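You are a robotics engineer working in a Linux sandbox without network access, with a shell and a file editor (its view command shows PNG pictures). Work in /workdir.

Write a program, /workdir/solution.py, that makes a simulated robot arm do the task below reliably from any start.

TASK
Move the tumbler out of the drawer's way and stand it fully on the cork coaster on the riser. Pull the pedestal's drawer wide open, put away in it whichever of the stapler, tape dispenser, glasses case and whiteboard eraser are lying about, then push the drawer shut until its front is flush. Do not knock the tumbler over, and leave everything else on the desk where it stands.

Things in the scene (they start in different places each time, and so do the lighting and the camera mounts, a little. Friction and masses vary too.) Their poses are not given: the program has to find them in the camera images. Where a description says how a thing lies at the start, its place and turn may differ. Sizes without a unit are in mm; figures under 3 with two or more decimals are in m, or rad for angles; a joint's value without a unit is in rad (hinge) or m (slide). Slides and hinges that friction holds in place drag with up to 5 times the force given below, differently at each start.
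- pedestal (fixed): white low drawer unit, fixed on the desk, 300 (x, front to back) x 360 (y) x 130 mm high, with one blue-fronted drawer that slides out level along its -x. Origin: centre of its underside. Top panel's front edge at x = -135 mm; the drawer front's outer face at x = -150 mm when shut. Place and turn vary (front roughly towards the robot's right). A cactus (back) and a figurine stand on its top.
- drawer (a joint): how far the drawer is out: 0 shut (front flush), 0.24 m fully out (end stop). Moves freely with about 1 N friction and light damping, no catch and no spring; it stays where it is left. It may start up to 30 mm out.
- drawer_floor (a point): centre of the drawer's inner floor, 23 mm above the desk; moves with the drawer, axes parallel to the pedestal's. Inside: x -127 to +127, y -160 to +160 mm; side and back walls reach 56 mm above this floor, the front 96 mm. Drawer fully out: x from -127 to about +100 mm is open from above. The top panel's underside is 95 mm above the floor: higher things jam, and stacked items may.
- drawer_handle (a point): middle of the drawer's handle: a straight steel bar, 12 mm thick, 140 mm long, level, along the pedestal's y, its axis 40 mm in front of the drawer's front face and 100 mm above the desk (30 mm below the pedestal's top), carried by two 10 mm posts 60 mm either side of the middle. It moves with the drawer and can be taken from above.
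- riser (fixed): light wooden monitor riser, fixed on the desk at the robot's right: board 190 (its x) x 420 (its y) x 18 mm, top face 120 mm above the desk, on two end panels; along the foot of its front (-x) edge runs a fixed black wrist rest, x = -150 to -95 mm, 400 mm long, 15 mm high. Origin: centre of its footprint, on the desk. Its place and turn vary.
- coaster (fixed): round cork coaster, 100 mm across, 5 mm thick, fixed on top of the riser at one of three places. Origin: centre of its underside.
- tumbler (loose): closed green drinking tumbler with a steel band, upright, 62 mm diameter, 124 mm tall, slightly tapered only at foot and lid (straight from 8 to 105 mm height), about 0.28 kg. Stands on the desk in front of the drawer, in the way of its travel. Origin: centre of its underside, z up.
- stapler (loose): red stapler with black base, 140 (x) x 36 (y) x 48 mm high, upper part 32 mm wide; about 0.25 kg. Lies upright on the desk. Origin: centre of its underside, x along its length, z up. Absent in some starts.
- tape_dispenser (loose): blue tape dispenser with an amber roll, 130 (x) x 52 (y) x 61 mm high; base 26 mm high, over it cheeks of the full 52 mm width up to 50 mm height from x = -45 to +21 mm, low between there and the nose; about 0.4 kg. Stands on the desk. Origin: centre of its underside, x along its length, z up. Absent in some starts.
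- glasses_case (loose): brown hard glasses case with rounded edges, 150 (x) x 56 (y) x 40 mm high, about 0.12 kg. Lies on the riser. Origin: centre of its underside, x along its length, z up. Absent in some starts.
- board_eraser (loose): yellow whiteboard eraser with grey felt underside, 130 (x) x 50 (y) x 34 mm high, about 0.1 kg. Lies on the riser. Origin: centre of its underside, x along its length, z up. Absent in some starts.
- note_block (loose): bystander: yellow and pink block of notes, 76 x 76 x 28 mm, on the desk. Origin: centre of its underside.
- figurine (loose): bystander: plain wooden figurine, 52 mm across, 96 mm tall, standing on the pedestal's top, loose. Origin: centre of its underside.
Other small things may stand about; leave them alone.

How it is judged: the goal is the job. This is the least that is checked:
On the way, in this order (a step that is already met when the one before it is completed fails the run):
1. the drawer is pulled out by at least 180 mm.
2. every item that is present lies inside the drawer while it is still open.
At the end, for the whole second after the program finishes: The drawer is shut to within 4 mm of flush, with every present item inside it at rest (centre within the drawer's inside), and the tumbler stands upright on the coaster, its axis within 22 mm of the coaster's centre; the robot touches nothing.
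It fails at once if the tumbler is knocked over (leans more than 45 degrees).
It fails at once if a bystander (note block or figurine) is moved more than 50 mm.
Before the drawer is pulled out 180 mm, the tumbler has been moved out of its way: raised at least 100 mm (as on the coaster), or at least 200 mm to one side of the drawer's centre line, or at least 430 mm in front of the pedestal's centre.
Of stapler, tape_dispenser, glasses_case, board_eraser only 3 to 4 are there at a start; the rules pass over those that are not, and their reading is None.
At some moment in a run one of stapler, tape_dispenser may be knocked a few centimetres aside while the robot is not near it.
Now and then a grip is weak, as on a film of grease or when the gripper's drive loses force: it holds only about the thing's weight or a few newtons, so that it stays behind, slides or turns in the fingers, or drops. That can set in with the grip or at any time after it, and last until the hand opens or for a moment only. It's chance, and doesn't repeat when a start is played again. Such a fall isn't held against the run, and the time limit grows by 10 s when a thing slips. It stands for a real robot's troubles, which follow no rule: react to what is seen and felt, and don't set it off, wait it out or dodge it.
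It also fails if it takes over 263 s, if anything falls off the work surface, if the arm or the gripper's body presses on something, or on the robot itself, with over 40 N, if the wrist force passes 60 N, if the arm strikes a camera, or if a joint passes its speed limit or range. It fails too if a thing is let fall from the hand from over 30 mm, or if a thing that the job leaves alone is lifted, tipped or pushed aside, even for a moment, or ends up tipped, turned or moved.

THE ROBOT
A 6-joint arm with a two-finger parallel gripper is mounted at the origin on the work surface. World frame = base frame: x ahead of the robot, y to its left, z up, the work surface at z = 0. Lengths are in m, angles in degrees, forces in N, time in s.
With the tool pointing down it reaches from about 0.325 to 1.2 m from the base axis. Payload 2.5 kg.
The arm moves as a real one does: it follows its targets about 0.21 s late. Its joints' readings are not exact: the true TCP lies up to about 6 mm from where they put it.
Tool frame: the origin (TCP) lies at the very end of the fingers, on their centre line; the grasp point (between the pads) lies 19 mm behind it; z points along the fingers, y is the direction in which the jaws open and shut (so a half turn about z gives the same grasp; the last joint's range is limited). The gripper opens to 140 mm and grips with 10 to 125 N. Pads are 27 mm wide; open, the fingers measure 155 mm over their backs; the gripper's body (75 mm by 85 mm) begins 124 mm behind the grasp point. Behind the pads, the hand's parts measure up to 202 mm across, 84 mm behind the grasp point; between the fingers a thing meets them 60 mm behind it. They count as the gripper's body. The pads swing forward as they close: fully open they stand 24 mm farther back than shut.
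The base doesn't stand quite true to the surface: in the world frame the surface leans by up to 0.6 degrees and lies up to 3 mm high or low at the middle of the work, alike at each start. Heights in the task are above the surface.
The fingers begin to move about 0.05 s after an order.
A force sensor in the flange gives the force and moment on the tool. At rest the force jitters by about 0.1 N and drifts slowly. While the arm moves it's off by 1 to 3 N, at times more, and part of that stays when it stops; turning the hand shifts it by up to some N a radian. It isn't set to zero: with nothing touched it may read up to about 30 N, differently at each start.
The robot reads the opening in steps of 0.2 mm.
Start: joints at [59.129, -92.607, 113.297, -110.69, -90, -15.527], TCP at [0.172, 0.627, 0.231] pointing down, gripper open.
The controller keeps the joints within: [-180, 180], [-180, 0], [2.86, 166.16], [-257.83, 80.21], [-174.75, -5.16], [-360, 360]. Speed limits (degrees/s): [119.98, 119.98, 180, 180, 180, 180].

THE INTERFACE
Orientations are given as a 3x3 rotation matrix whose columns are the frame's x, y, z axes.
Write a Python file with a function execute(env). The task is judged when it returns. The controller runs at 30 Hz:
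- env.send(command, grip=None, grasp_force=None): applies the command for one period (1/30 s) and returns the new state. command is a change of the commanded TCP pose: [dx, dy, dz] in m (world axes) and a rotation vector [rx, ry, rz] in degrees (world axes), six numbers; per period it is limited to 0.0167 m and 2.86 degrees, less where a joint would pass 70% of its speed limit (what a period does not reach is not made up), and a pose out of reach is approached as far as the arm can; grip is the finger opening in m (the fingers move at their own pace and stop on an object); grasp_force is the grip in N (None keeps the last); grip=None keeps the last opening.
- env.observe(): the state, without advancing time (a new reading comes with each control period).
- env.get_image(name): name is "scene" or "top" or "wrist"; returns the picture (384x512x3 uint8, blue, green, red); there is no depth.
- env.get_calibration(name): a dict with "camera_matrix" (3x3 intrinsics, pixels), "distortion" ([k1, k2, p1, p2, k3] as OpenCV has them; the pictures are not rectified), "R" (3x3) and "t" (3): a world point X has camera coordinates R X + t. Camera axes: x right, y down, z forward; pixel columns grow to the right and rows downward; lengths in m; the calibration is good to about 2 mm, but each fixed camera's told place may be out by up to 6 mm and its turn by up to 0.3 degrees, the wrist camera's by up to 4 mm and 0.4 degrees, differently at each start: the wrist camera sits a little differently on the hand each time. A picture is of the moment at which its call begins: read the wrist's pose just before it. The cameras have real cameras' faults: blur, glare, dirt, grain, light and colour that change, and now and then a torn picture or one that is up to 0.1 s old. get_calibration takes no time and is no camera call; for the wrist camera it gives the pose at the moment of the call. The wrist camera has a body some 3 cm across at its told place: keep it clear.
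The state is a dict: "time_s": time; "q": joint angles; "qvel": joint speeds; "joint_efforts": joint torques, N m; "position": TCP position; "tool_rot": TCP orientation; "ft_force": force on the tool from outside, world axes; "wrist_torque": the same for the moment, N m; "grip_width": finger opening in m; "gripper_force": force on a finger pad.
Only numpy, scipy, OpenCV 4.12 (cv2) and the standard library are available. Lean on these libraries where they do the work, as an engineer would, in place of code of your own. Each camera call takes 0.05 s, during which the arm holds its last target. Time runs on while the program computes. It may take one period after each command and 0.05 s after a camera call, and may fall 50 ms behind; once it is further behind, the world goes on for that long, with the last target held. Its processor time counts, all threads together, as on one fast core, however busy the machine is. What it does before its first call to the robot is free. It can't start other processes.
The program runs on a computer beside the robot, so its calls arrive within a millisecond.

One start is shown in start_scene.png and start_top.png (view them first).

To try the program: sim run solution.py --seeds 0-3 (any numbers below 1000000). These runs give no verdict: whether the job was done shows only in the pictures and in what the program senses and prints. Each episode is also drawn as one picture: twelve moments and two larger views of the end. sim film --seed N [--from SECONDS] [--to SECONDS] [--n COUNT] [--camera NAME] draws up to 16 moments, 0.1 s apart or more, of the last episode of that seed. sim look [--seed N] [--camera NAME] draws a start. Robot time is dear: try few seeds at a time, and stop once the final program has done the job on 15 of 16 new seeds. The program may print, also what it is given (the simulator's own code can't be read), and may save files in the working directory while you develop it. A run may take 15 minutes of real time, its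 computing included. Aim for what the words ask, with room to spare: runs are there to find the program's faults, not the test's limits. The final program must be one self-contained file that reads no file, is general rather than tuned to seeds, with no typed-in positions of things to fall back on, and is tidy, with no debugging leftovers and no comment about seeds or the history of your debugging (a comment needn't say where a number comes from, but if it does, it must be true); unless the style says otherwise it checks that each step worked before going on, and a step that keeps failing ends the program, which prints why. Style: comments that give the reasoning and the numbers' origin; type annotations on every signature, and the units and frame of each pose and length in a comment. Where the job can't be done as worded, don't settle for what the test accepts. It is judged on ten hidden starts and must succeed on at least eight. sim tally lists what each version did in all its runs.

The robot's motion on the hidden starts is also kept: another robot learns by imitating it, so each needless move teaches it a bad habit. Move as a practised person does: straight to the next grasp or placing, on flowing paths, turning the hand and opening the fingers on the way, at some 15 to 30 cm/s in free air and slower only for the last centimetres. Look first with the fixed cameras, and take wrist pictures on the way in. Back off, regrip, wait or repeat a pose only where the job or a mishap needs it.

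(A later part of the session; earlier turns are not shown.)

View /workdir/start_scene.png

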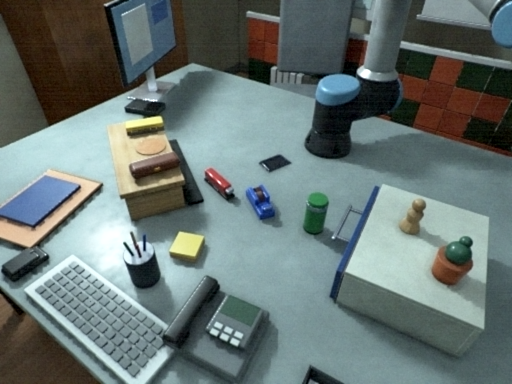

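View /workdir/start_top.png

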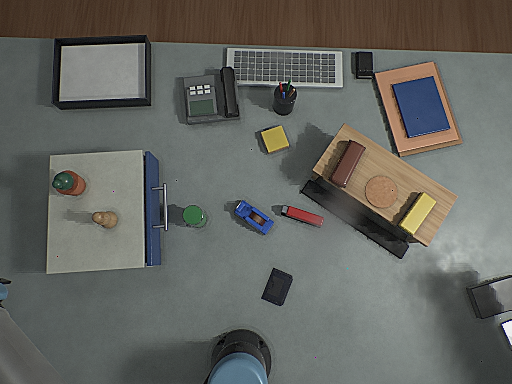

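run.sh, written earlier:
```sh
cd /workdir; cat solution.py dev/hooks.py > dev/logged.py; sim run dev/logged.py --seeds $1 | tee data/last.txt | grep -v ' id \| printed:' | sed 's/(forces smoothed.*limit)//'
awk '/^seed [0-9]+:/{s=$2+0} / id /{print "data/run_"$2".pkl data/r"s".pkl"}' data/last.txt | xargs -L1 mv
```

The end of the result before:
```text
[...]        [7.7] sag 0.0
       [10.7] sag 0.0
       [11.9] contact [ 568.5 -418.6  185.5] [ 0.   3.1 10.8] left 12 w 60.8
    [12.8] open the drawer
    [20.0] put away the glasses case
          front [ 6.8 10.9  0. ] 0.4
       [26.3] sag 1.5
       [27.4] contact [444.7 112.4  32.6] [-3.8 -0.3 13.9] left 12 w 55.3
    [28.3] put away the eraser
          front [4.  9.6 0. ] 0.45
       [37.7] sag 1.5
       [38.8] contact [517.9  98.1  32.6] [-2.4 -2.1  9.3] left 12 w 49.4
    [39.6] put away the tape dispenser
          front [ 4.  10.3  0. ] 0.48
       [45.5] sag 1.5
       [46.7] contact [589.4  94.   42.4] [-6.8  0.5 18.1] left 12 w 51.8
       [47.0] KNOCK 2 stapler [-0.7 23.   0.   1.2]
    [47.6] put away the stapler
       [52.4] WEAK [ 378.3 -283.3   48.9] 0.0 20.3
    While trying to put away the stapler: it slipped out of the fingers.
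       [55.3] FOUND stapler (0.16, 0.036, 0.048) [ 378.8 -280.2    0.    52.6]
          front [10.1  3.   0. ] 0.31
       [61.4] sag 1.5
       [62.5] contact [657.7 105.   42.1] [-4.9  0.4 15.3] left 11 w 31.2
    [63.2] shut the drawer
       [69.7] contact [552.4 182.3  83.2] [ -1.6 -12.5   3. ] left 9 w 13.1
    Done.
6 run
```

```bash
cd /workdir; grep -A22 '^seed 12: ' data/last.txt; python3 dev/wr.py 12
```

View /workdir/pics/w.png

```text
seed 12: stopped at 59.97 s: the force at the wrist passed 60 N (59.97 s, 1.53 s of it while the program computed)
  peaks (forces smoothed over 0.04 s; joint_speed as a share of its limit): {'wrist_N': 67.37, 'joint_speed': 0.37}
  printed:
    id 59612
    [0.0] look over the desk
    To put away: glasses case, eraser, stapler, tape dispenser
    [1.1] stand the tumbler on the coaster
       [3.7] see tumbler  [-8.2  1.4  2. ] 1.00 [-8.2  1.2  0.6] 1.00 z 0.232
       [6.0] sag 0.0
       [9.7] see coaster  [13.7 -3.7 -0.9] 0.90 [13.1 -0.4 -1. ] 0.92 z 0.243
       [9.7] sag 0.0
       [10.8] contact [ 543.3 -445.3  185.7] [ 0.4 -0.2  5.1] left 13 w 60.8
       [11.7] see tumbler  [-0.4 -1.3 -0.7] 0.81 [-0.1 -1.2 -0.8] 0.84 z 0.206
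    [11.7] open the drawer
       [15.2] see drawer front  [0.1 1.6 0.7] 0.45 [-0.1 -0.5  0.4] 0.42 z 0.222
          out 9.3 -> 5.6
       [16.8] KNOCK 2 stapler [73.8  4.5  0.   4. ]
       [20.0] see drawer front  [-28.    2.6   1. ] 0.53 [-54.7   5.2   0.8] 0.53 [-45.6   4.2   0.7] 0.53 [-29.5   2.4   1. ] 0.56 z 0.118
          out 232.0 -> 232.6
    [20.0] put away the glasses case
       [22.4] see glasses case  [7.4 0.  0.5] 0.99 [ 7.8 -0.3  0.2] 0.96 z 0.246
          front [ 1.6 34.6  0. ] 0.49
       [27.7] sag 12.0
```

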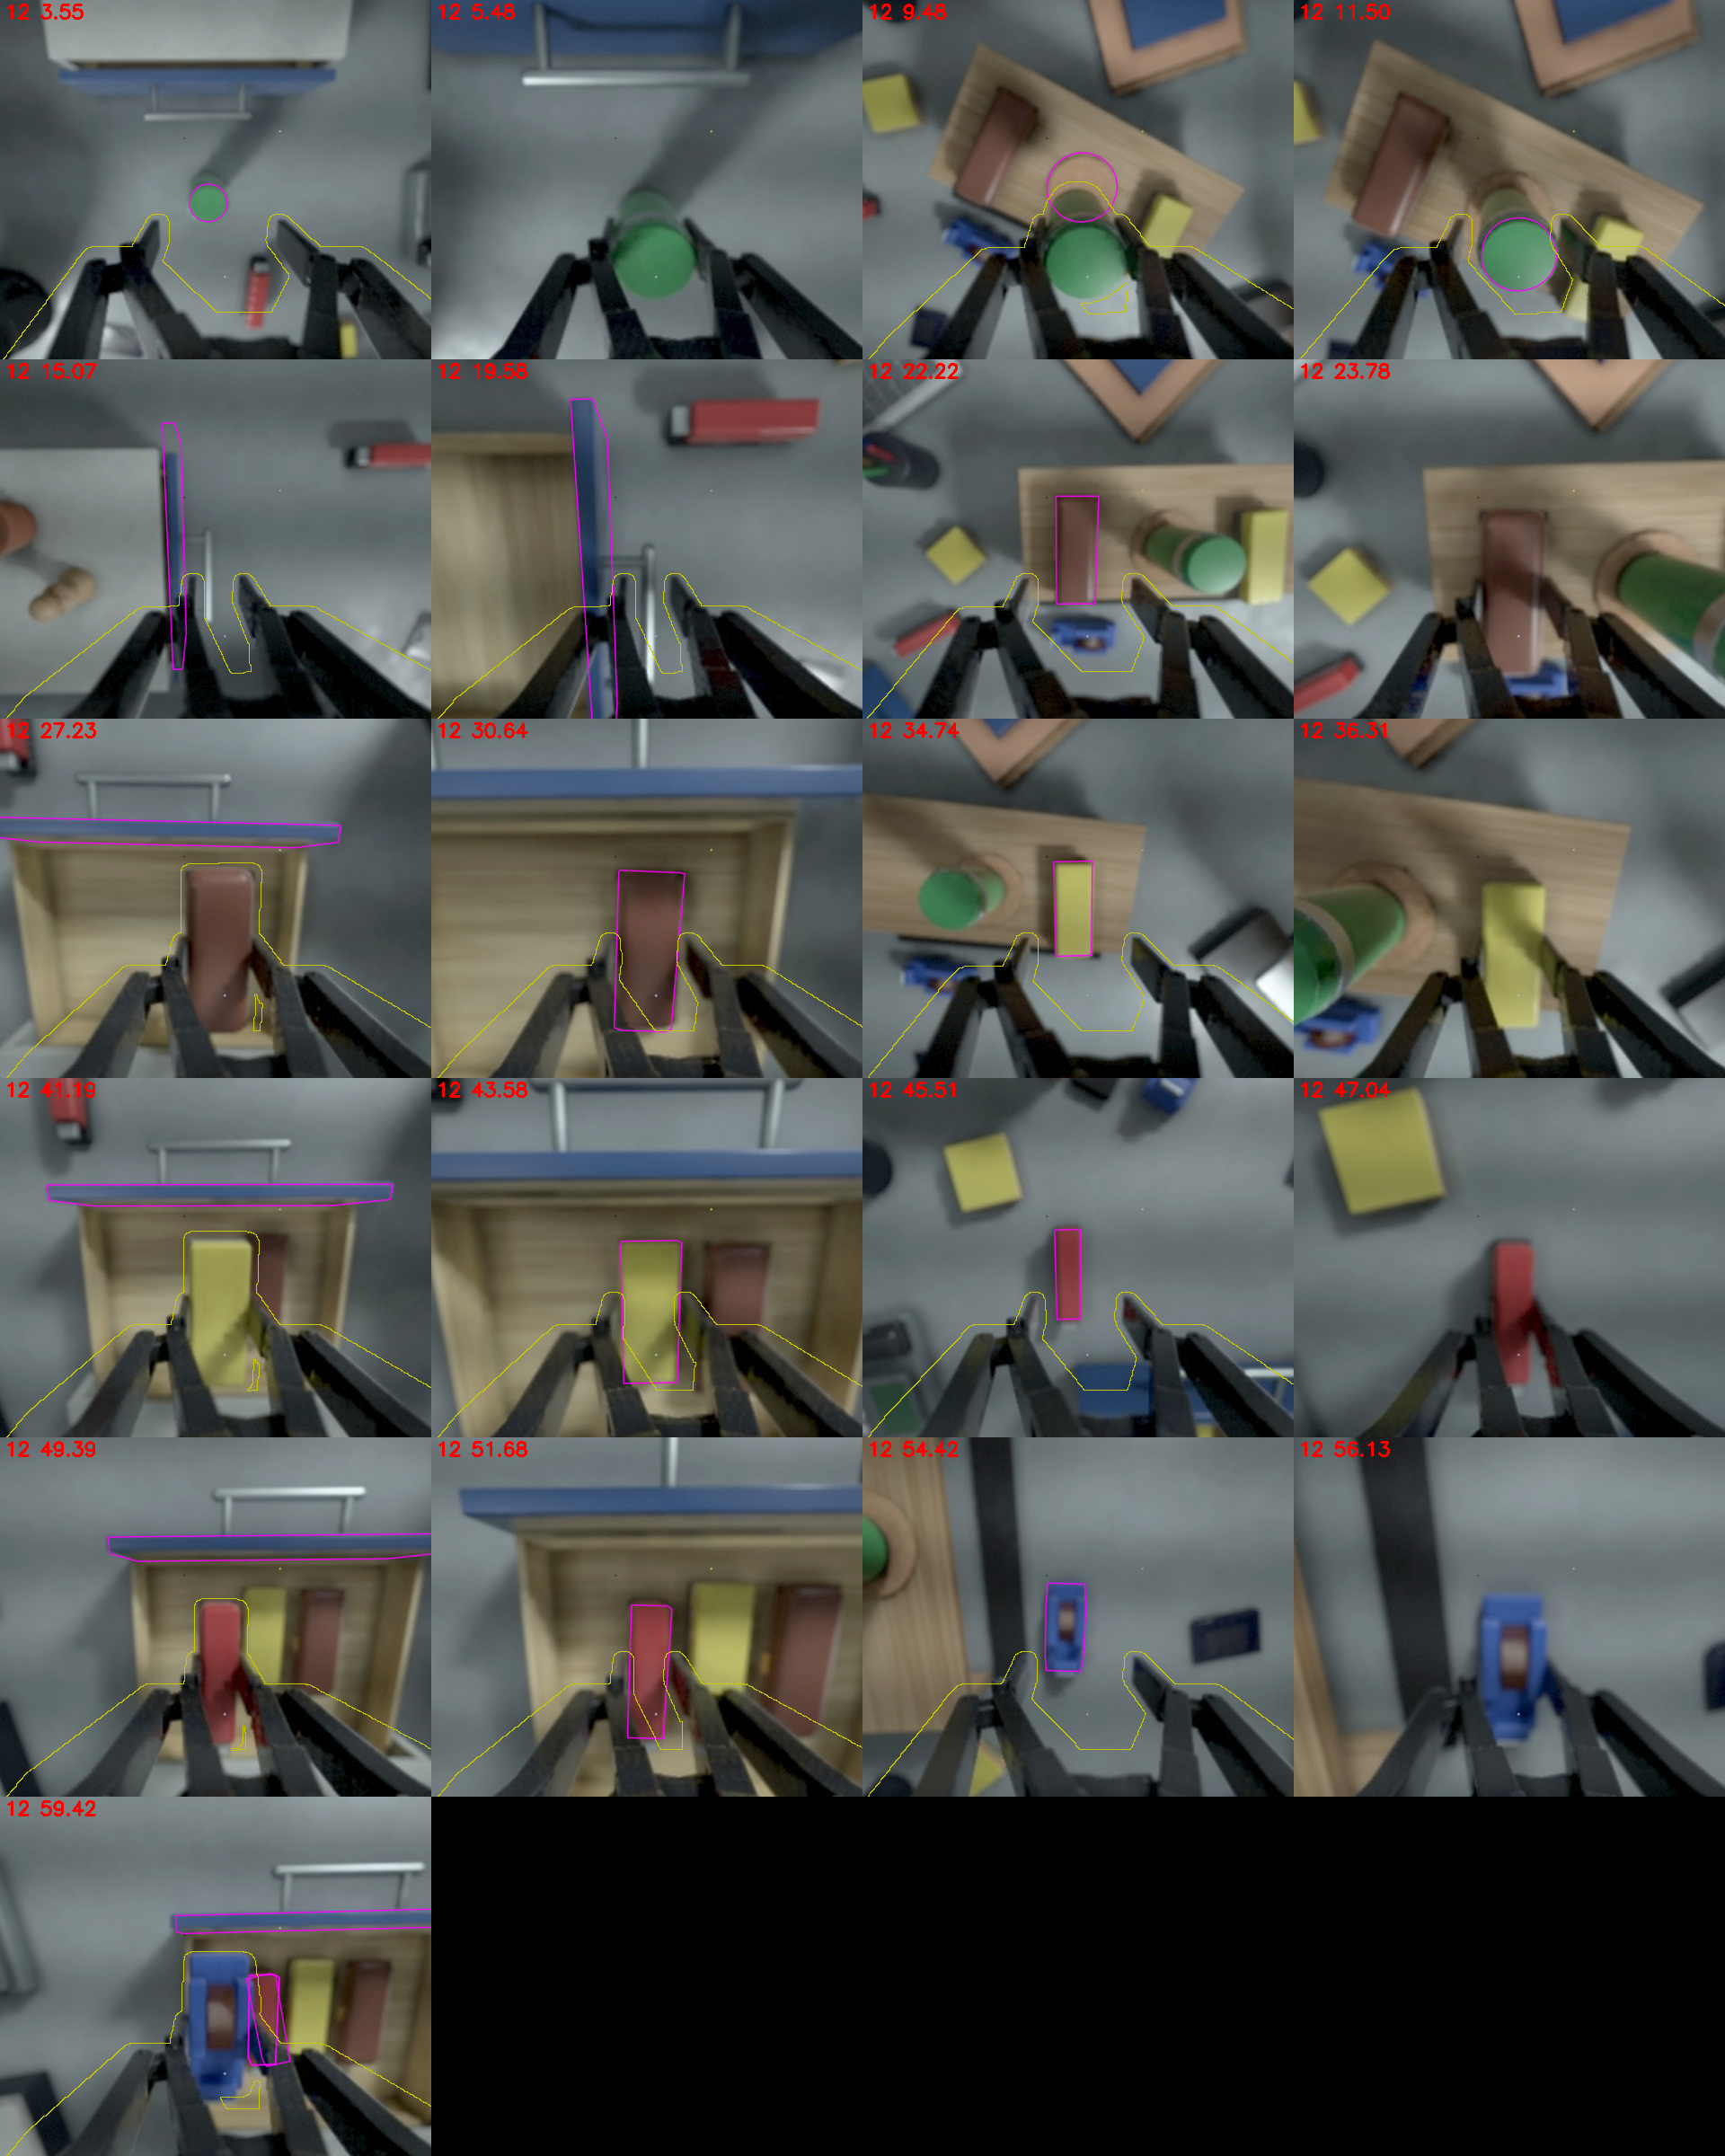

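```bash
cd /workdir; PYTHONPATH=dev python3 - <<'E'
from ed import Ed
with Ed() as r:
    r('''def end_profile(''','''def blue_part(view: View, pose: Array) -> Thing:
    """The drawer's front at a pose, as this view shows it: from behind, only its top is blue."""
    camera = -np.linalg.solve(view.projection[:, :3], view.projection[:, 3])
    return Thing(FRONT if to_local(pose, camera)[0] < 0 else FRONT_TOP, pose)


def fit_front(view: View, pose: Array, reach: float) -> tuple[Array, float]:
    """`fit` the drawer's front, then centre it between its ends, which are too short to steer a fit."""
    pose, share = fit([view], blue_part(view, pose), reach)
    width = round(FRONT.size[1] * 1000)
    ys = np.arange(-width // 2 - 70, width // 2 + 71) / 1000  # the middle may be up to 70 mm off
    grid = to_world(pose, list(product((-0.003, 0.0, 0.003), ys, [FRONT.size[2]])))
    blueness = sample(view.log, view.project(grid).reshape(3, -1, 2)).mean(axis=0) @ BLUE
    rise = gaussian_filter1d(blueness, 4, order=1, mode="nearest")
    return shifted(pose, y=(np.argmax(rise[:-width] - rise[width:]) - 70) / 1000), share


def end_profile(''')
    r("NOTES = Kind","FRONT_TOP = replace(FRONT, hull=box(0.015, 0.352, 0.118, 0.119))\nNOTES = Kind")
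    r("facing(fit(views[:1], self.front, 0.02)[0], np.pi / 2)","fit_front(views[0], facing(self.front.pose, np.pi / 2), 0.02)[0]")
    r("pose, share = fit([view], desk.front, 0.015)","pose, share = fit_front(view, desk.front.pose, 0.015)")
    r("front, share = fit([view], desk.front, 0.04)","front, share = fit_front(view, desk.front.pose, 0.04)")
    r("[Thing(FRONT, self.front_at(out)) for out","[blue_part(view, self.front_at(out)) for out")
E
cat > dev/dim.py <<'E'
import pickle,sys; sys.path.insert(0,'.')
from solution import *
from ld import load
np.set_printoptions(precision=1,suppress=True,sign=' ')
for s in (3,4,5,6,7,8,10,11,12,13,16,25,37,45):
    log,ims,fits=load(s)
    V=[View(np.median([m[3] for m in ims[k:k+3]],0).astype('uint8'),ims[k][2]) for k in (0,3)]
    D=Desk(V);p=D.front.pose
    w,q=fit_front(View(ims[7][3],ims[7][2]),p,.015)
    d=lambda a:np.append(to_local(w,a[:3])[:2]*1e3,np.degrees(a[3]-w[3]))
    o=f'{s} {q:.2f} top {d(p)}'
    for f in fits:
        m=ims[f[0]]
        if f[1]=='drawer front' and m[1]['gripper_force']>10:
            v=View(m[3],m[2]);v.usable=f[6];a,q=fit_front(v,f[3],.04);o+=f' | {to_local(f[3],a[:3])[0]*1e3:.1f} {d(a)[1:]} {q:.2f}'
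    print(o)
E
python3 dev/dim.py
```

```text
3 0.95 top [-4.6 -6.7  0.1] | -0.4 [-2.5 -0. ] 0.51 | 0.4 [-1.9 -0. ] 0.93 | 8.2 [-11.   1.] 0.86 | 5.6 [-11.5   0.4] 0.85
4 0.78 top [  0.3 -15.3  -0.8]
5 0.94 top [-3.5 -5.1 -0.1]
6 0.53 top [-1.4 -2.4 -0. ]
7 0.97 top [-2.8 -4.3  0. ] | 0.5 [-1.   0.1] 0.90 | 0.2 [-1.6  0.1] 0.95 | -0.2 [-2.6  0.1] 1.00 | -0.4 [-2.8  0.2] 1.00
8 0.91 top [-3.8 -7.1  0.1] | 1.7 [ 9.9 -0.2] 0.84 | 4.0 [-1.7 -0.3] 0.76 | 4.1 [-4.5  0.4] 0.80
10 0.50 top [ -1.9 -10.   -0.1] | 0.6 [-6.2 -0.1] 0.94 | 3.9 [-11.9  -0.7] 0.88 | 7.0 [-9.1  0.3] 0.79
11 0.96 top [-0.1  5.1  0.1]
12 0.90 top [ 1.  -8.9 -0. ] | 1.5 [-0.5 -0.2] 0.93 | -0.5 [-3.5  0. ] 0.89 | -0.1 [-3.   0.2] 0.72 | 0.0 [-3.3  0.3] 0.72
13 0.74 top [ 6.5 -2.2 -0.3] | 6.5 [17.1 -0.9] 0.90 | 3.9 [11.2 -0.4] 0.85 | 3.8 [10.4 -0.4] 0.84 | 10.2 [ 2.8  0.2] 0.71
16 0.82 top [-4.3 -3.7 -0.2]
25 0.57 top [ 0.9 -2.1  0. ]
37 0.88 top [ 0.6 -3.1  0. ]
45 0.95 top [-5.3 -8.   0.2]
```

```bash
cd /workdir; PYTHONPATH=dev python3 - <<'E'
from ed import Ed
with Ed() as r:
    r(''', error: ArrayLike = (0, 0, 0)) -> None:
        """`error` is how far from their true places this camera is known to put things."""
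''',''') -> None:
''')
    r("        self.projection[:, 3] += self.projection[:, :3] @ error\n","")
    r('''    def project(self''','''    def allow_for(self, error: Array) -> None:
        """Correct for a camera that puts things this far (world vector) from their true places."""
        self.projection[:, 3] += self.projection[:, :3] @ error

    def project(self''')
    r("self.env.get_calibration(name), error))","self.env.get_calibration(name)))\n            views[-1].allow_for(error)")
    r('''("wrist"), calibration)
''','''("wrist"), calibration)
        view.allow_for(turn(pose[3])[:, 1] * self.wrist_error)
''')
    r('''seen less true position
''','''seen less true position
        self.wrist_error = 0.0                             # the same for the wrist camera, along the hand's y
''')
    r('''            if not np.any(robot.camera_errors):
                self.align_cameras(view, seen_first)
            self.take(tumbler)
''','''            self.take(tumbler)
            if not np.any(robot.camera_errors):
                self.align_cameras(view, seen_first)
''')
    r.between('        """Bring the fixed cameras into line',"    def watch_for_knocks",'''        """Measure the cameras' errors on the tumbler just gripped, given a wrist view from over it."""
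        robot, desk = self.robot, self.desk
        # The pads have centred it, so whatever it seems to be off centre is the wrist camera's error.
        lid, share = fit([robot.wrist_view()], Thing(LID, desk.tumbler.pose))
        if share > 0.5:
            robot.wrist_error = float(to_local(robot.pose, lid[:3])[1])
        error = turn(robot.pose[3])[:, 1] * robot.wrist_error
        view.allow_for(error)
        stood_at = desk.tumbler.pose[:3] - error
        robot.camera_errors = [fit([first], Thing(LID, tumbler_at_first.pose))[0][:3] - stood_at
                               for first in desk.first_views]
        for thing in (desk.riser, desk.notes, *desk.items):  # found in both fixed views
            thing.pose[:3] -= np.mean(robot.camera_errors, axis=0)
        for thing in (desk.coaster, desk.front):  # found mainly in the top view
            thing.pose[:3] -= robot.camera_errors[0]
        # From over the tumbler both ends of the drawer's front show, which they do not from over the handle.
        pose, share = fit_front(view, desk.front.pose, 0.015)
        if share > 0.4:
            desk.front.pose = pose

''')
    r("pushed = share > 0.7 and abs(to_local(desk.front.pose, front[:3])[0]) > 0.016","pushed = share > 0.6 and displacement(desk.front, front) > 0.016")
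    r('''            desk.find_drawer(views[0])
            desk.note_knocks(views, desk.stored)''','''            desk.find_drawer(views[0])
            if pushed:
                desk.front.pose = fit_front(views[0], desk.front.pose, 0.005)[0]
            desk.note_knocks(views, desk.stored)''')
    r("        for level, region in self.levels():\n            below","        for level, region in self.levels()[:2]:  # over the drawer it is about to be set down anyway\n            below")
    r("standing - 0.006)","standing - 0.005)")
s=open('dev/hooks.py').read()
i=s.index("        if a==(0.04,)");s=s[:i]+s[s.index("\n",i)+1:]
s=s.replace("global fit","global fit,fit_front").replace("    g0=Robot","""    fr0=fit_front
    def fit_front(v,p,re):
        r=fr0(v,p,re); print('      front',to_local(p,r[0][:3])[:2]*1e3,round(r[1],2)); return r
    al0=Job.align_cameras
    def al(s,*a): al0(s,*a); print('      cams',round(s.robot.wrist_error*1e3,1),np.ravel(s.robot.camera_errors)*1e3)
    Job.align_cameras=al
    g0=Robot""")
open('dev/hooks.py','w').write(s)
E
bash dev/run.sh 12-15,22,31 | grep -v ' see [^c].*[^E]  \[\|  out \|drawn\|sag [013]\.'
```

```text
seed 12: ran (73.13 s, 1.71 s of it while the program computed)
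  peaks : {'wrist_N': 26.07, 'joint_speed': 0.42}
    [0.0] look over the desk
          front [ 0. 58.] 0.72
    To put away: glasses case, eraser, stapler, tape dispenser
    [1.1] stand the tumbler on the coaster
          front [-2.1  1.9] 0.92
          cams 0.9 [ 5.5 -1.7  0.  12.5 -0.9  0. ]
       [9.8] see coaster  [10.5 -2.3 -0.9] 0.88 [10.8 -2.8 -0.4] 0.90 z 0.243
       [10.9] contact [ 543.8 -447.3  185.6] [-0.7  2.4 10. ] left 10 w 60.8
    [11.8] open the drawer
       [17.0] KNOCK 2 stapler [75.5  5.5  0.   4.3]
    [19.9] put away the glasses case
    While trying to put away the glasses case: the grip went weak.
       [24.2] contact [ 606.  -338.5  133.6] [-0.7  0.2 -1.5] left 0 w 55.6
          front [5.1 6.8] 0.78
       [29.8] sag 12.0
       [32.0] contact [324.1 290.8  32.8] [-3.5 -1.2 16.2] left 10 w 55.3
    [32.8] put away the eraser
          front [ 0.1 -1.7] 0.76
       [45.0] contact [396.8 273.7  32.3] [-3.3 -1.  11.6] left 9 w 49.4
    [45.8] put away the stapler
          front [ 4.5 -0.5] 0.72
       [53.2] contact [461.7 282.3  42.1] [-7.9 -1.9 19.1] left 9 w 31.2
    [54.0] put away the tape dispenser
          front [ 1.1 -1.2] 0.8
       [63.1] contact [527.2 260.9  42.1] [-6.  -0.9 17.8] left 9 w 51.3
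    [63.9] shut the drawer
       [70.2] contact [433.6 351.8  83. ] [ -4.3 -13.1   9.5] left 16 w 13.1
    Done.
seed 13: ran (66.54 s, 1.77 s of it while the program computed)
  peaks : {'wrist_N': 28.07, 'joint_speed': 0.42}
    [0.0] look over the desk
          front [0.  0.9] 0.99
    To put away: glasses case, eraser, stapler, tape dispenser
    [1.1] stand the tumbler on the coaster
          front [-9.3 -2.8] 0.72
          cams -1.3 [ 6.7 -3.2  0.   2.5 -3.   0. ]
       [9.7] see coaster  [ 6.4 -2.2 -0.9] 0.98 [ 6.   0.1 -0.4] 1.00 z 0.243
       [10.8] contact [ 569.  -418.2  185.8] [1.  1.1 6. ] left 11 w 61.3
    [11.7] open the drawer
    [19.0] put away the glasses case
          front [2.4 9.3] 0.95
       [26.4] contact [443.4 114.9  32.7] [-5.6 -1.7 14.3] left 10 w 55.3
    [27.2] put away the eraser
          front [ 4.4 18.5] 0.7
       [36.1] contact [517.2 100.3 167.6] [ 0.9 -0.5 -0.6] left 26 w 49.4
          front [-0.   8.2] 0.99
          front [-0.2  0. ] 0.99
       [38.7] contact [516.5 103.   32.3] [-3.6 -0.6 13.4] left 9 w 49.4
    [39.6] put away the tape dispenser
          front [ 4.1 -3.9] 0.76
       [46.7] contact [587.3  98.5  42.1] [-8.3  1.1 20. ] left 9 w 51.6
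       [47.0] KNOCK 2 stapler [ 3.5 38.3  0.   0.7]
    [47.6] put away the stapler
          front [ 0.1 -0.5] 0.92
       [56.5] contact [652.2 109.3  42. ] [-6.2  1.1 15. ] left 9 w 31.2
    [57.2] shut the drawer
       [63.6] contact [543.3 182.9  82.9] [ -3.3 -12.3   3.4] left 12 w 13.1
    Done.
seed 14: ran (72.96 s, 2.52 s of it while the program computed)
  peaks : {'wrist_N': 21.68, 'joint_speed': 0.41}
    [0.0] look over the desk
          front [1.4 0. ] 0.98
    To put away: glasses case, eraser, stapler, tape dispenser
    [1.1] stand the tumbler on the coaster
          front [-2.3  1.1] 0.91
          cams -0.1 [1.7 2.4 0.  7.7 2.4 0. ]
       [10.1] see coaster  [ 6.1  1.9 -1.7] 0.67 [ 5.6  1.9 -0.1] 0.76 z 0.243
       [13.1] contact [ 497.4 -485.   188.9] [-0.3  2.1  8.2] left 18 w 60.8
    [13.9] open the drawer
    [21.5] put away the eraser
          front [ 3.2 -1.1] 0.95
       [29.1] contact [438.8 155.6  32.6] [-2.4 -2.6  8.6] left 10 w 49.4
    [30.0] put away the glasses case
          front [ 3.1 -1.6] 0.99
       [39.0] contact [510.8 175.1  32.7] [-5.7 -2.2 16. ] left 10 w 55.6
    [39.9] put away the tape dispenser
       [43.9] WEAK [ 508.8 -135.4   48.9] 0.0 44.1
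    While trying to put away the tape dispenser: it slipped out of the fingers.
       [46.9] FOUND tape dispenser (0.13, 0.052, 0.061) [ 507.  -136.     0.    44.9]
          front [ 9.  -9.6] 0.92
       [53.8] contact [585.9 174.8  42.7] [-6.  -1.2 13.9] left 11 w 51.3
    [54.6] put away the stapler
          front [ 2.9 -3. ] 0.95
       [63.0] contact [651.1 198.4  42.2] [-5.7 -0.1 15.6] left 9 w 31.2
    [63.7] shut the drawer
       [70.0] contact [533.4 249.3  82.9] [ -0.8 -10.6   2.1] left 17 w 13.1
    Done.
seed 15: ran (72.47 s, 1.68 s of it while the program computed)
  peaks : {'wrist_N': 25.64, 'joint_speed': 0.47}
    [0.0] look over the desk
          front [ 0.1 -1. ] 0.98
    To put away: glasses case, eraser, stapler, tape dispenser
    [1.1] stand the tumbler on the coaster
          front [-4.2  1. ] 0.52
          cams 4.2 [ 2.2 -1.1  0.   4.4 -0.8  0. ]
       [10.0] see coaster  [ 1.  -9.7  1.5] 1.00 [ 2.1 -3.1  0.9] 1.00 [ 1.8 -3.   2. ] 1.00 z 0.232
       [11.1] contact [ 507.8 -408.9  185.8] [0.5 1.1 7.3] left 11 w 61.3
    [12.0] open the drawer
    [12.0] move the stapler aside
       [18.0] contact [ 400.4 -111.7   19.2] [-1.2  2.4 18.3] left 9 w 31.2
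    [24.9] put away the eraser
          front [1.6 0.6] 0.96
       [32.4] contact [423.3 142.4  32.6] [-3.8 -1.4 10.1] left 10 w 49.4
    [33.2] put away the glasses case
          front [1.7 0.4] 0.99
       [43.0] sag 4.5
       [44.1] contact [497.7 141.7  32.6] [-1.6 -0.8  7.3] left 10 w 55.3
       [44.5] KNOCK 2 tape dispenser [ 45.  -33.4   0.   16.4]
    [45.1] put away the stapler
          front [ 2.  -1.1] 0.99
       [52.3] contact [564.5 137.   42.2] [-5.1  0.  16.2] left 9 w 31.2
    [53.1] put away the tape dispenser
          front [ 2.1 -1.4] 0.94
       [62.6] contact [629.1 112.5  42. ] [-6.3  0.3 14.2] left 9 w 51.3
    [63.3] shut the drawer
       [69.5] contact [539.3 206.3  82.7] [ -4.4 -12.6   5.5] left 19 w 13.1
    Done.
seed 22: ran (75.47 s, 1.58 s of it while the program computed)
  peaks : {'wrist_N': 19.94, 'joint_speed': 0.41}
    [0.0] look over the desk
          front [-0.  0.] 0.98
    To put away: glasses case, eraser, stapler, tape dispenser
    [1.1] stand the tumbler on the coaster
          front [-4.   0.9] 0.9
          cams 0.3 [ 3.2 -7.3  0.  -0.9  0.3  0. ]
       [6.6] WEAK [566.5  74.5  62.2] 10.0 61.0
    While trying to stand the tumbler on the coaster: the grip went weak.
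       [6.6] contact [566.5  74.5  61.7] [ 0.4 -0.8 -1.6] left 0 w 61.0
       [11.4] see coaster  [ 9.  -2.   0.4] 1.00 [ 9.3 -2.   0.7] 1.00 z 0.242
       [12.6] contact [ 508.1 -433.8  185.5] [ 0.   2.9 10.1] left 10 w 61.0
    [13.5] open the drawer
    [13.5] move the tape dispenser aside
       [20.3] contact [ 293.5 -241.5   20.8] [-0.1  0.9  5.9] left 13 w 51.3
    [27.7] put away the eraser
          front [3.8 3. ] 0.86
       [34.4] sag 7.5
       [36.1] contact [413.5 109.5  32.4] [-4.6  0.3 14.8] left 9 w 49.4
    [37.0] put away the glasses case
          front [ 4.3 10. ] 0.7
       [48.0] contact [486.6 124.5  32.3] [-2.2 -0.1 10.1] left 9 w 55.6
    [48.9] put away the stapler
          front [ 6.7 -1.1] 0.9
       [55.2] sag 4.5
       [56.1] contact [553.  134.   45.2] [-0.4 -1.4  5.7] left 16 w 31.2
    [56.8] put away the tape dispenser
          front [ 4.3 -3.2] 0.9
       [65.5] contact [621.1 123.6  42.4] [-4.8 -0.2 14.6] left 10 w 51.3
    [66.2] shut the drawer
       [72.5] contact [513.7 198.9  83. ] [ -0.1 -10.9   1.1] left 15 w 13.1
    Done.
seed 31: ran (67.76 s, 1.72 s of it while the program computed)
  peaks : {'wrist_N': 23.05, 'joint_speed': 0.41}
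    [0.0] look over the desk
          front [ 0.  -0.1] 0.96
    To put away: glasses case, eraser, stapler, tape dispenser
    [1.2] stand the tumbler on the coaster
          front [-2.2 -1.7] 0.86
          cams -1.7 [10.9 -5.2  0.   1.1 -8.   0. ]
       [9.1] see coaster  [ 9.3 -3.8 -1.2] 0.94 [ 9.1 -3.8 -0.7] 0.90 z 0.237
       [10.3] contact [ 635.4 -278.3  185.5] [0.1 1.3 8.5] left 10 w 61.3
    [11.2] open the drawer
    [17.9] put away the glasses case
          front [ 0.9 -2. ] 0.78
       [28.0] contact [392.  200.3  32.6] [-4.  -1.8 13.6] left 10 w 55.3
    [28.8] put away the eraser
          front [2.5 6.5] 0.91
       [37.6] sag 6.0
       [39.3] contact [465.9 199.8  32.3] [-4.9 -2.9 14.1] left 9 w 49.4
       [39.6] KNOCK 2 tape dispenser [37.2 -3.3  0.  -0.9]
    [40.3] put away the stapler
          front [-0.3  5.6] 0.91
       [47.3] contact [529.6 200.6  42.5] [-7.7 -0.8 19.9] left 10 w 31.2
    [48.1] put away the tape dispenser
          front [0.  4.6] 0.88
       [57.7] contact [596.9 200.1  42.3] [-2.1 -0.7  7. ] left 10 w 51.6
    [58.4] shut the drawer
       [64.8] contact [494.7 252.2  82.8] [ -2.5 -11.3   4.1] left 9 w 13.1
    Done.
6 run
```

```bash
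cd /workdir; cat > dev/tum.py <<'E'
import pickle,sys; sys.path.insert(0,'.')
from solution import *
from ld import load
np.set_printoptions(precision=1,suppress=True,sign=' ',linewidth=250)
for s in sys.argv[1:]:
    log,ims,fits=load(s)
    V=[View(np.median([m[3] for m in ims[k:k+3]],0).astype('uint8'),ims[k][2]) for k in (0,3)]
    D=Desk(V);o=''
    for n,k in(('top',0),('scene',3)):
        v=View(ims[k][3],ims[k][2]);c,q=fit([v],D.coaster);R=[]
        for m in ims[6:]:
            if m[0]==n and m[1]['time_s']>16:
                l,q2=fit([View(m[3],m[2])],Thing(LID,shifted(c,z=.005)),.02)
                if q2>.8:R.append((l-c)[:2]*1e3)
        o+=f' {n} {np.median(R,0)} {q:.2f}'
    print(s,o)
E
python3 dev/tum.py 12 13 14 15 22 31
cat > dev/dim.py <<'E'
import pickle,sys; sys.path.insert(0,'.')
from solution import *
from ld import load
T=[]
for s,t in ((12,29.8),(22,34.4),(31,37.6)):
    log,ims,fits=load(s)
    W=[m for m in ims if m[0]=='wrist' and m[1]['gripper_force']>10 and t-7<m[1]['time_s']<t+.1]
    for m in (W[0],W[-1]):T.append(cv2.resize((255*(m[3]/255)**.7).astype('uint8')[135:305,230:310],None,fx=4,fy=4))
cv2.imwrite('pics/z.png',np.hstack(T))
E
python3 dev/dim.py
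cat > dev/inject.py <<'E'

_send=_Env.send
def _inj(s,c,grip=None,grasp_force=None):
    st=s.e.observe(); d=s.__dict__; d.setdefault('n',0); d.setdefault('left',0); d.setdefault('p',None); d.setdefault('done',set())
    if grip==0 and st['gripper_force']>10 and st['grip_width']<0.058:
        if s.p is None: s.p=st['position'].copy()
        key=round(st['grip_width']*1e3/2-.1)
        if key not in s.done and np.linalg.norm((st['position']-s.p)[:2])>DIST[len(s.done)%len(DIST)] and len(s.done)<4:
            s.done.add(key); s.left=6; s.w=st['grip_width']; print('   INJECT',round(st['time_s'],1),st['position']*1e3)
    elif grip: s.p=None
    if s.left:
        s.left-=1; st=dict(_send(s,c,s.w+.004,grasp_force)); st['gripper_force']=18; return st
    return _send(s,c,grip,grasp_force)
_Env.send=_inj
E
sed 's#dev/hooks.py >#dev/hooks.py dev/inject.py <(echo "DIST=[$2]") >#' dev/run.sh > dev/runi.sh; bash dev/runi.sh 14,19 0.22,0.42,0.08,0.3 | grep -v ' see .*[^E]  \[\|  out \|sag [013]\.\| front \['
```

View /workdir/pics/z.png

```text
12  top [ 1.3  0.5] 0.80 scene [ 0.9 -6.2] 0.94
13  top [ 0.8 -1.8] 0.96 scene nan 1.00
14  top [ 3.   1.3] 0.82 scene nan 0.88
15  top [-0.8  0.4] 1.00 scene [-2.1 -3.1] 1.00
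22  top [-2.  1.] 1.00 scene [-1.3 -4.9] 1.00
31  top [ 0. -2.] 1.00 scene [ 3.2 -0.3] 1.00
seed 14: stopped at 52.70 s: the arm or the gripper's body pressed on something with over 40 N (gripper body on glasses_case_c0) (52.7 s, 3.9 s of it while the program computed)
  peaks : {'wrist_N': 18.42, 'joint_speed': 0.4}
    [0.0] look over the desk
    To put away: glasses case, eraser, stapler, tape dispenser
    [1.1] stand the tumbler on the coaster
          cams -0.2 [1.8 1.8 0.  7.7 1.9 0. ]
       [11.3] contact [ 498.5 -485.4  185.8] [0.3 0.2 5. ] left 11 w 61.5
    [12.1] open the drawer
    [19.7] put away the eraser
       INJECT 24.6 [549.2 -78.7 165.2]
       [24.9] contact [514.3  -3.7 163.4] [-0.1  0.1  0.7] left 47 w 35.2
    While trying to put away the eraser: it slipped out of the fingers.
       [27.6] FOUND eraser (0.13, 0.034, 0.05) [554.5 -35.5   0.  148.7]
       [32.9] sag 4.5
       [34.0] contact [435.3 120.9  42.3] [-3.5 -1.1 13.4] left 9 w 33.5
    [34.9] put away the glasses case
       INJECT 41.6 [519.9  32.  170.7]
       [41.9] contact [512.7 114.  161.5] [0.6 0.2 1.2] left 33 w 41.2
    While trying to put away the glasses case: it slipped out of the fingers.
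       [44.0] KNOCK 3 eraser [ -7.8 -10.2   0.    2.6]
       [44.6] FOUND glasses case (0.15, 0.056, 0.04) [361.5  42.8   0.   27.6]
       [46.8] see glasses case NONE [ 5.  17.3  3.1] 0.25 [-5.1 -1.  11.1] 0.24 [ 4.  20.2  4.4] 0.25 [-7.5  2.4 -2.4] 0.29 [ 1.1  8.2 -0.7] 0.15 [-5.5  3.8 -4.4] 0.32 [ 0.2  2.9 -3.9] 0.12 [ -6.2   5.2 -10.4] 0.32 [  5.5   7.3 -15.6] 0.15 [ 5.9 13.4 -5.4] 0.27 z 0.092
    While trying to put away the glasses case: the glasses case is not where it should be.
       [48.9] KNOCK 3 tape dispenser [-31.3  31.    0.   -1.4]
       [49.5] FOUND glasses case (0.15, 0.056, 0.04) [485.9  84.8  43.   39.2]
seed 19: ran (31.74 s, 5.46 s of it while the program computed)
  peaks : {'wrist_N': 12.15, 'joint_speed': 0.28}
    [0.0] look over the desk
    To put away: glasses case, eraser, stapler, tape dispenser
    [1.1] stand the tumbler on the coaster
          cams 3.0 [ 6.7  0.2  0.   1.1 -1.3  0. ]
       [9.9] contact [ 656.9 -223.8  185.8] [ 1.2 -0.4  5.9] left 11 w 61.8
    [10.8] open the drawer
       [14.9] KNOCK 2 tape dispenser [-33.5 -13.6   0.   -0.3]
    [17.9] put away the eraser
       INJECT 23.4 [ 511.9 -127.9  217.6]
       [23.8] contact [485.3 -49.3 219.2] [-0.5  0.4  1.2] left 62 w 35.2
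    While trying to put away the eraser: it slipped out of the fingers.
    While trying to put away the eraser: the eraser is not to be seen.
    While trying to put away the eraser: the eraser is not to be seen.
    While trying to put away the eraser: the eraser is not to be seen.
    While trying to put away the eraser: the eraser is not to be seen.
    Stopped: could not put away the eraser in 5 tries.
seed 14 drawn, picture: /workdir/pics/film_59_14.png
seed 19 drawn, picture: /workdir/pics/film_59_19.png
2 run
numpy/_core/fromnumeric.py:3860: RuntimeWarning: Mean of empty slice.
  return _methods._mean(a, axis=axis, dtype=dtype,
numpy/_core/_methods.py:144: RuntimeWarning: invalid value encountered in scalar divide
  ret = ret.dtype.type(ret / rcount)
```

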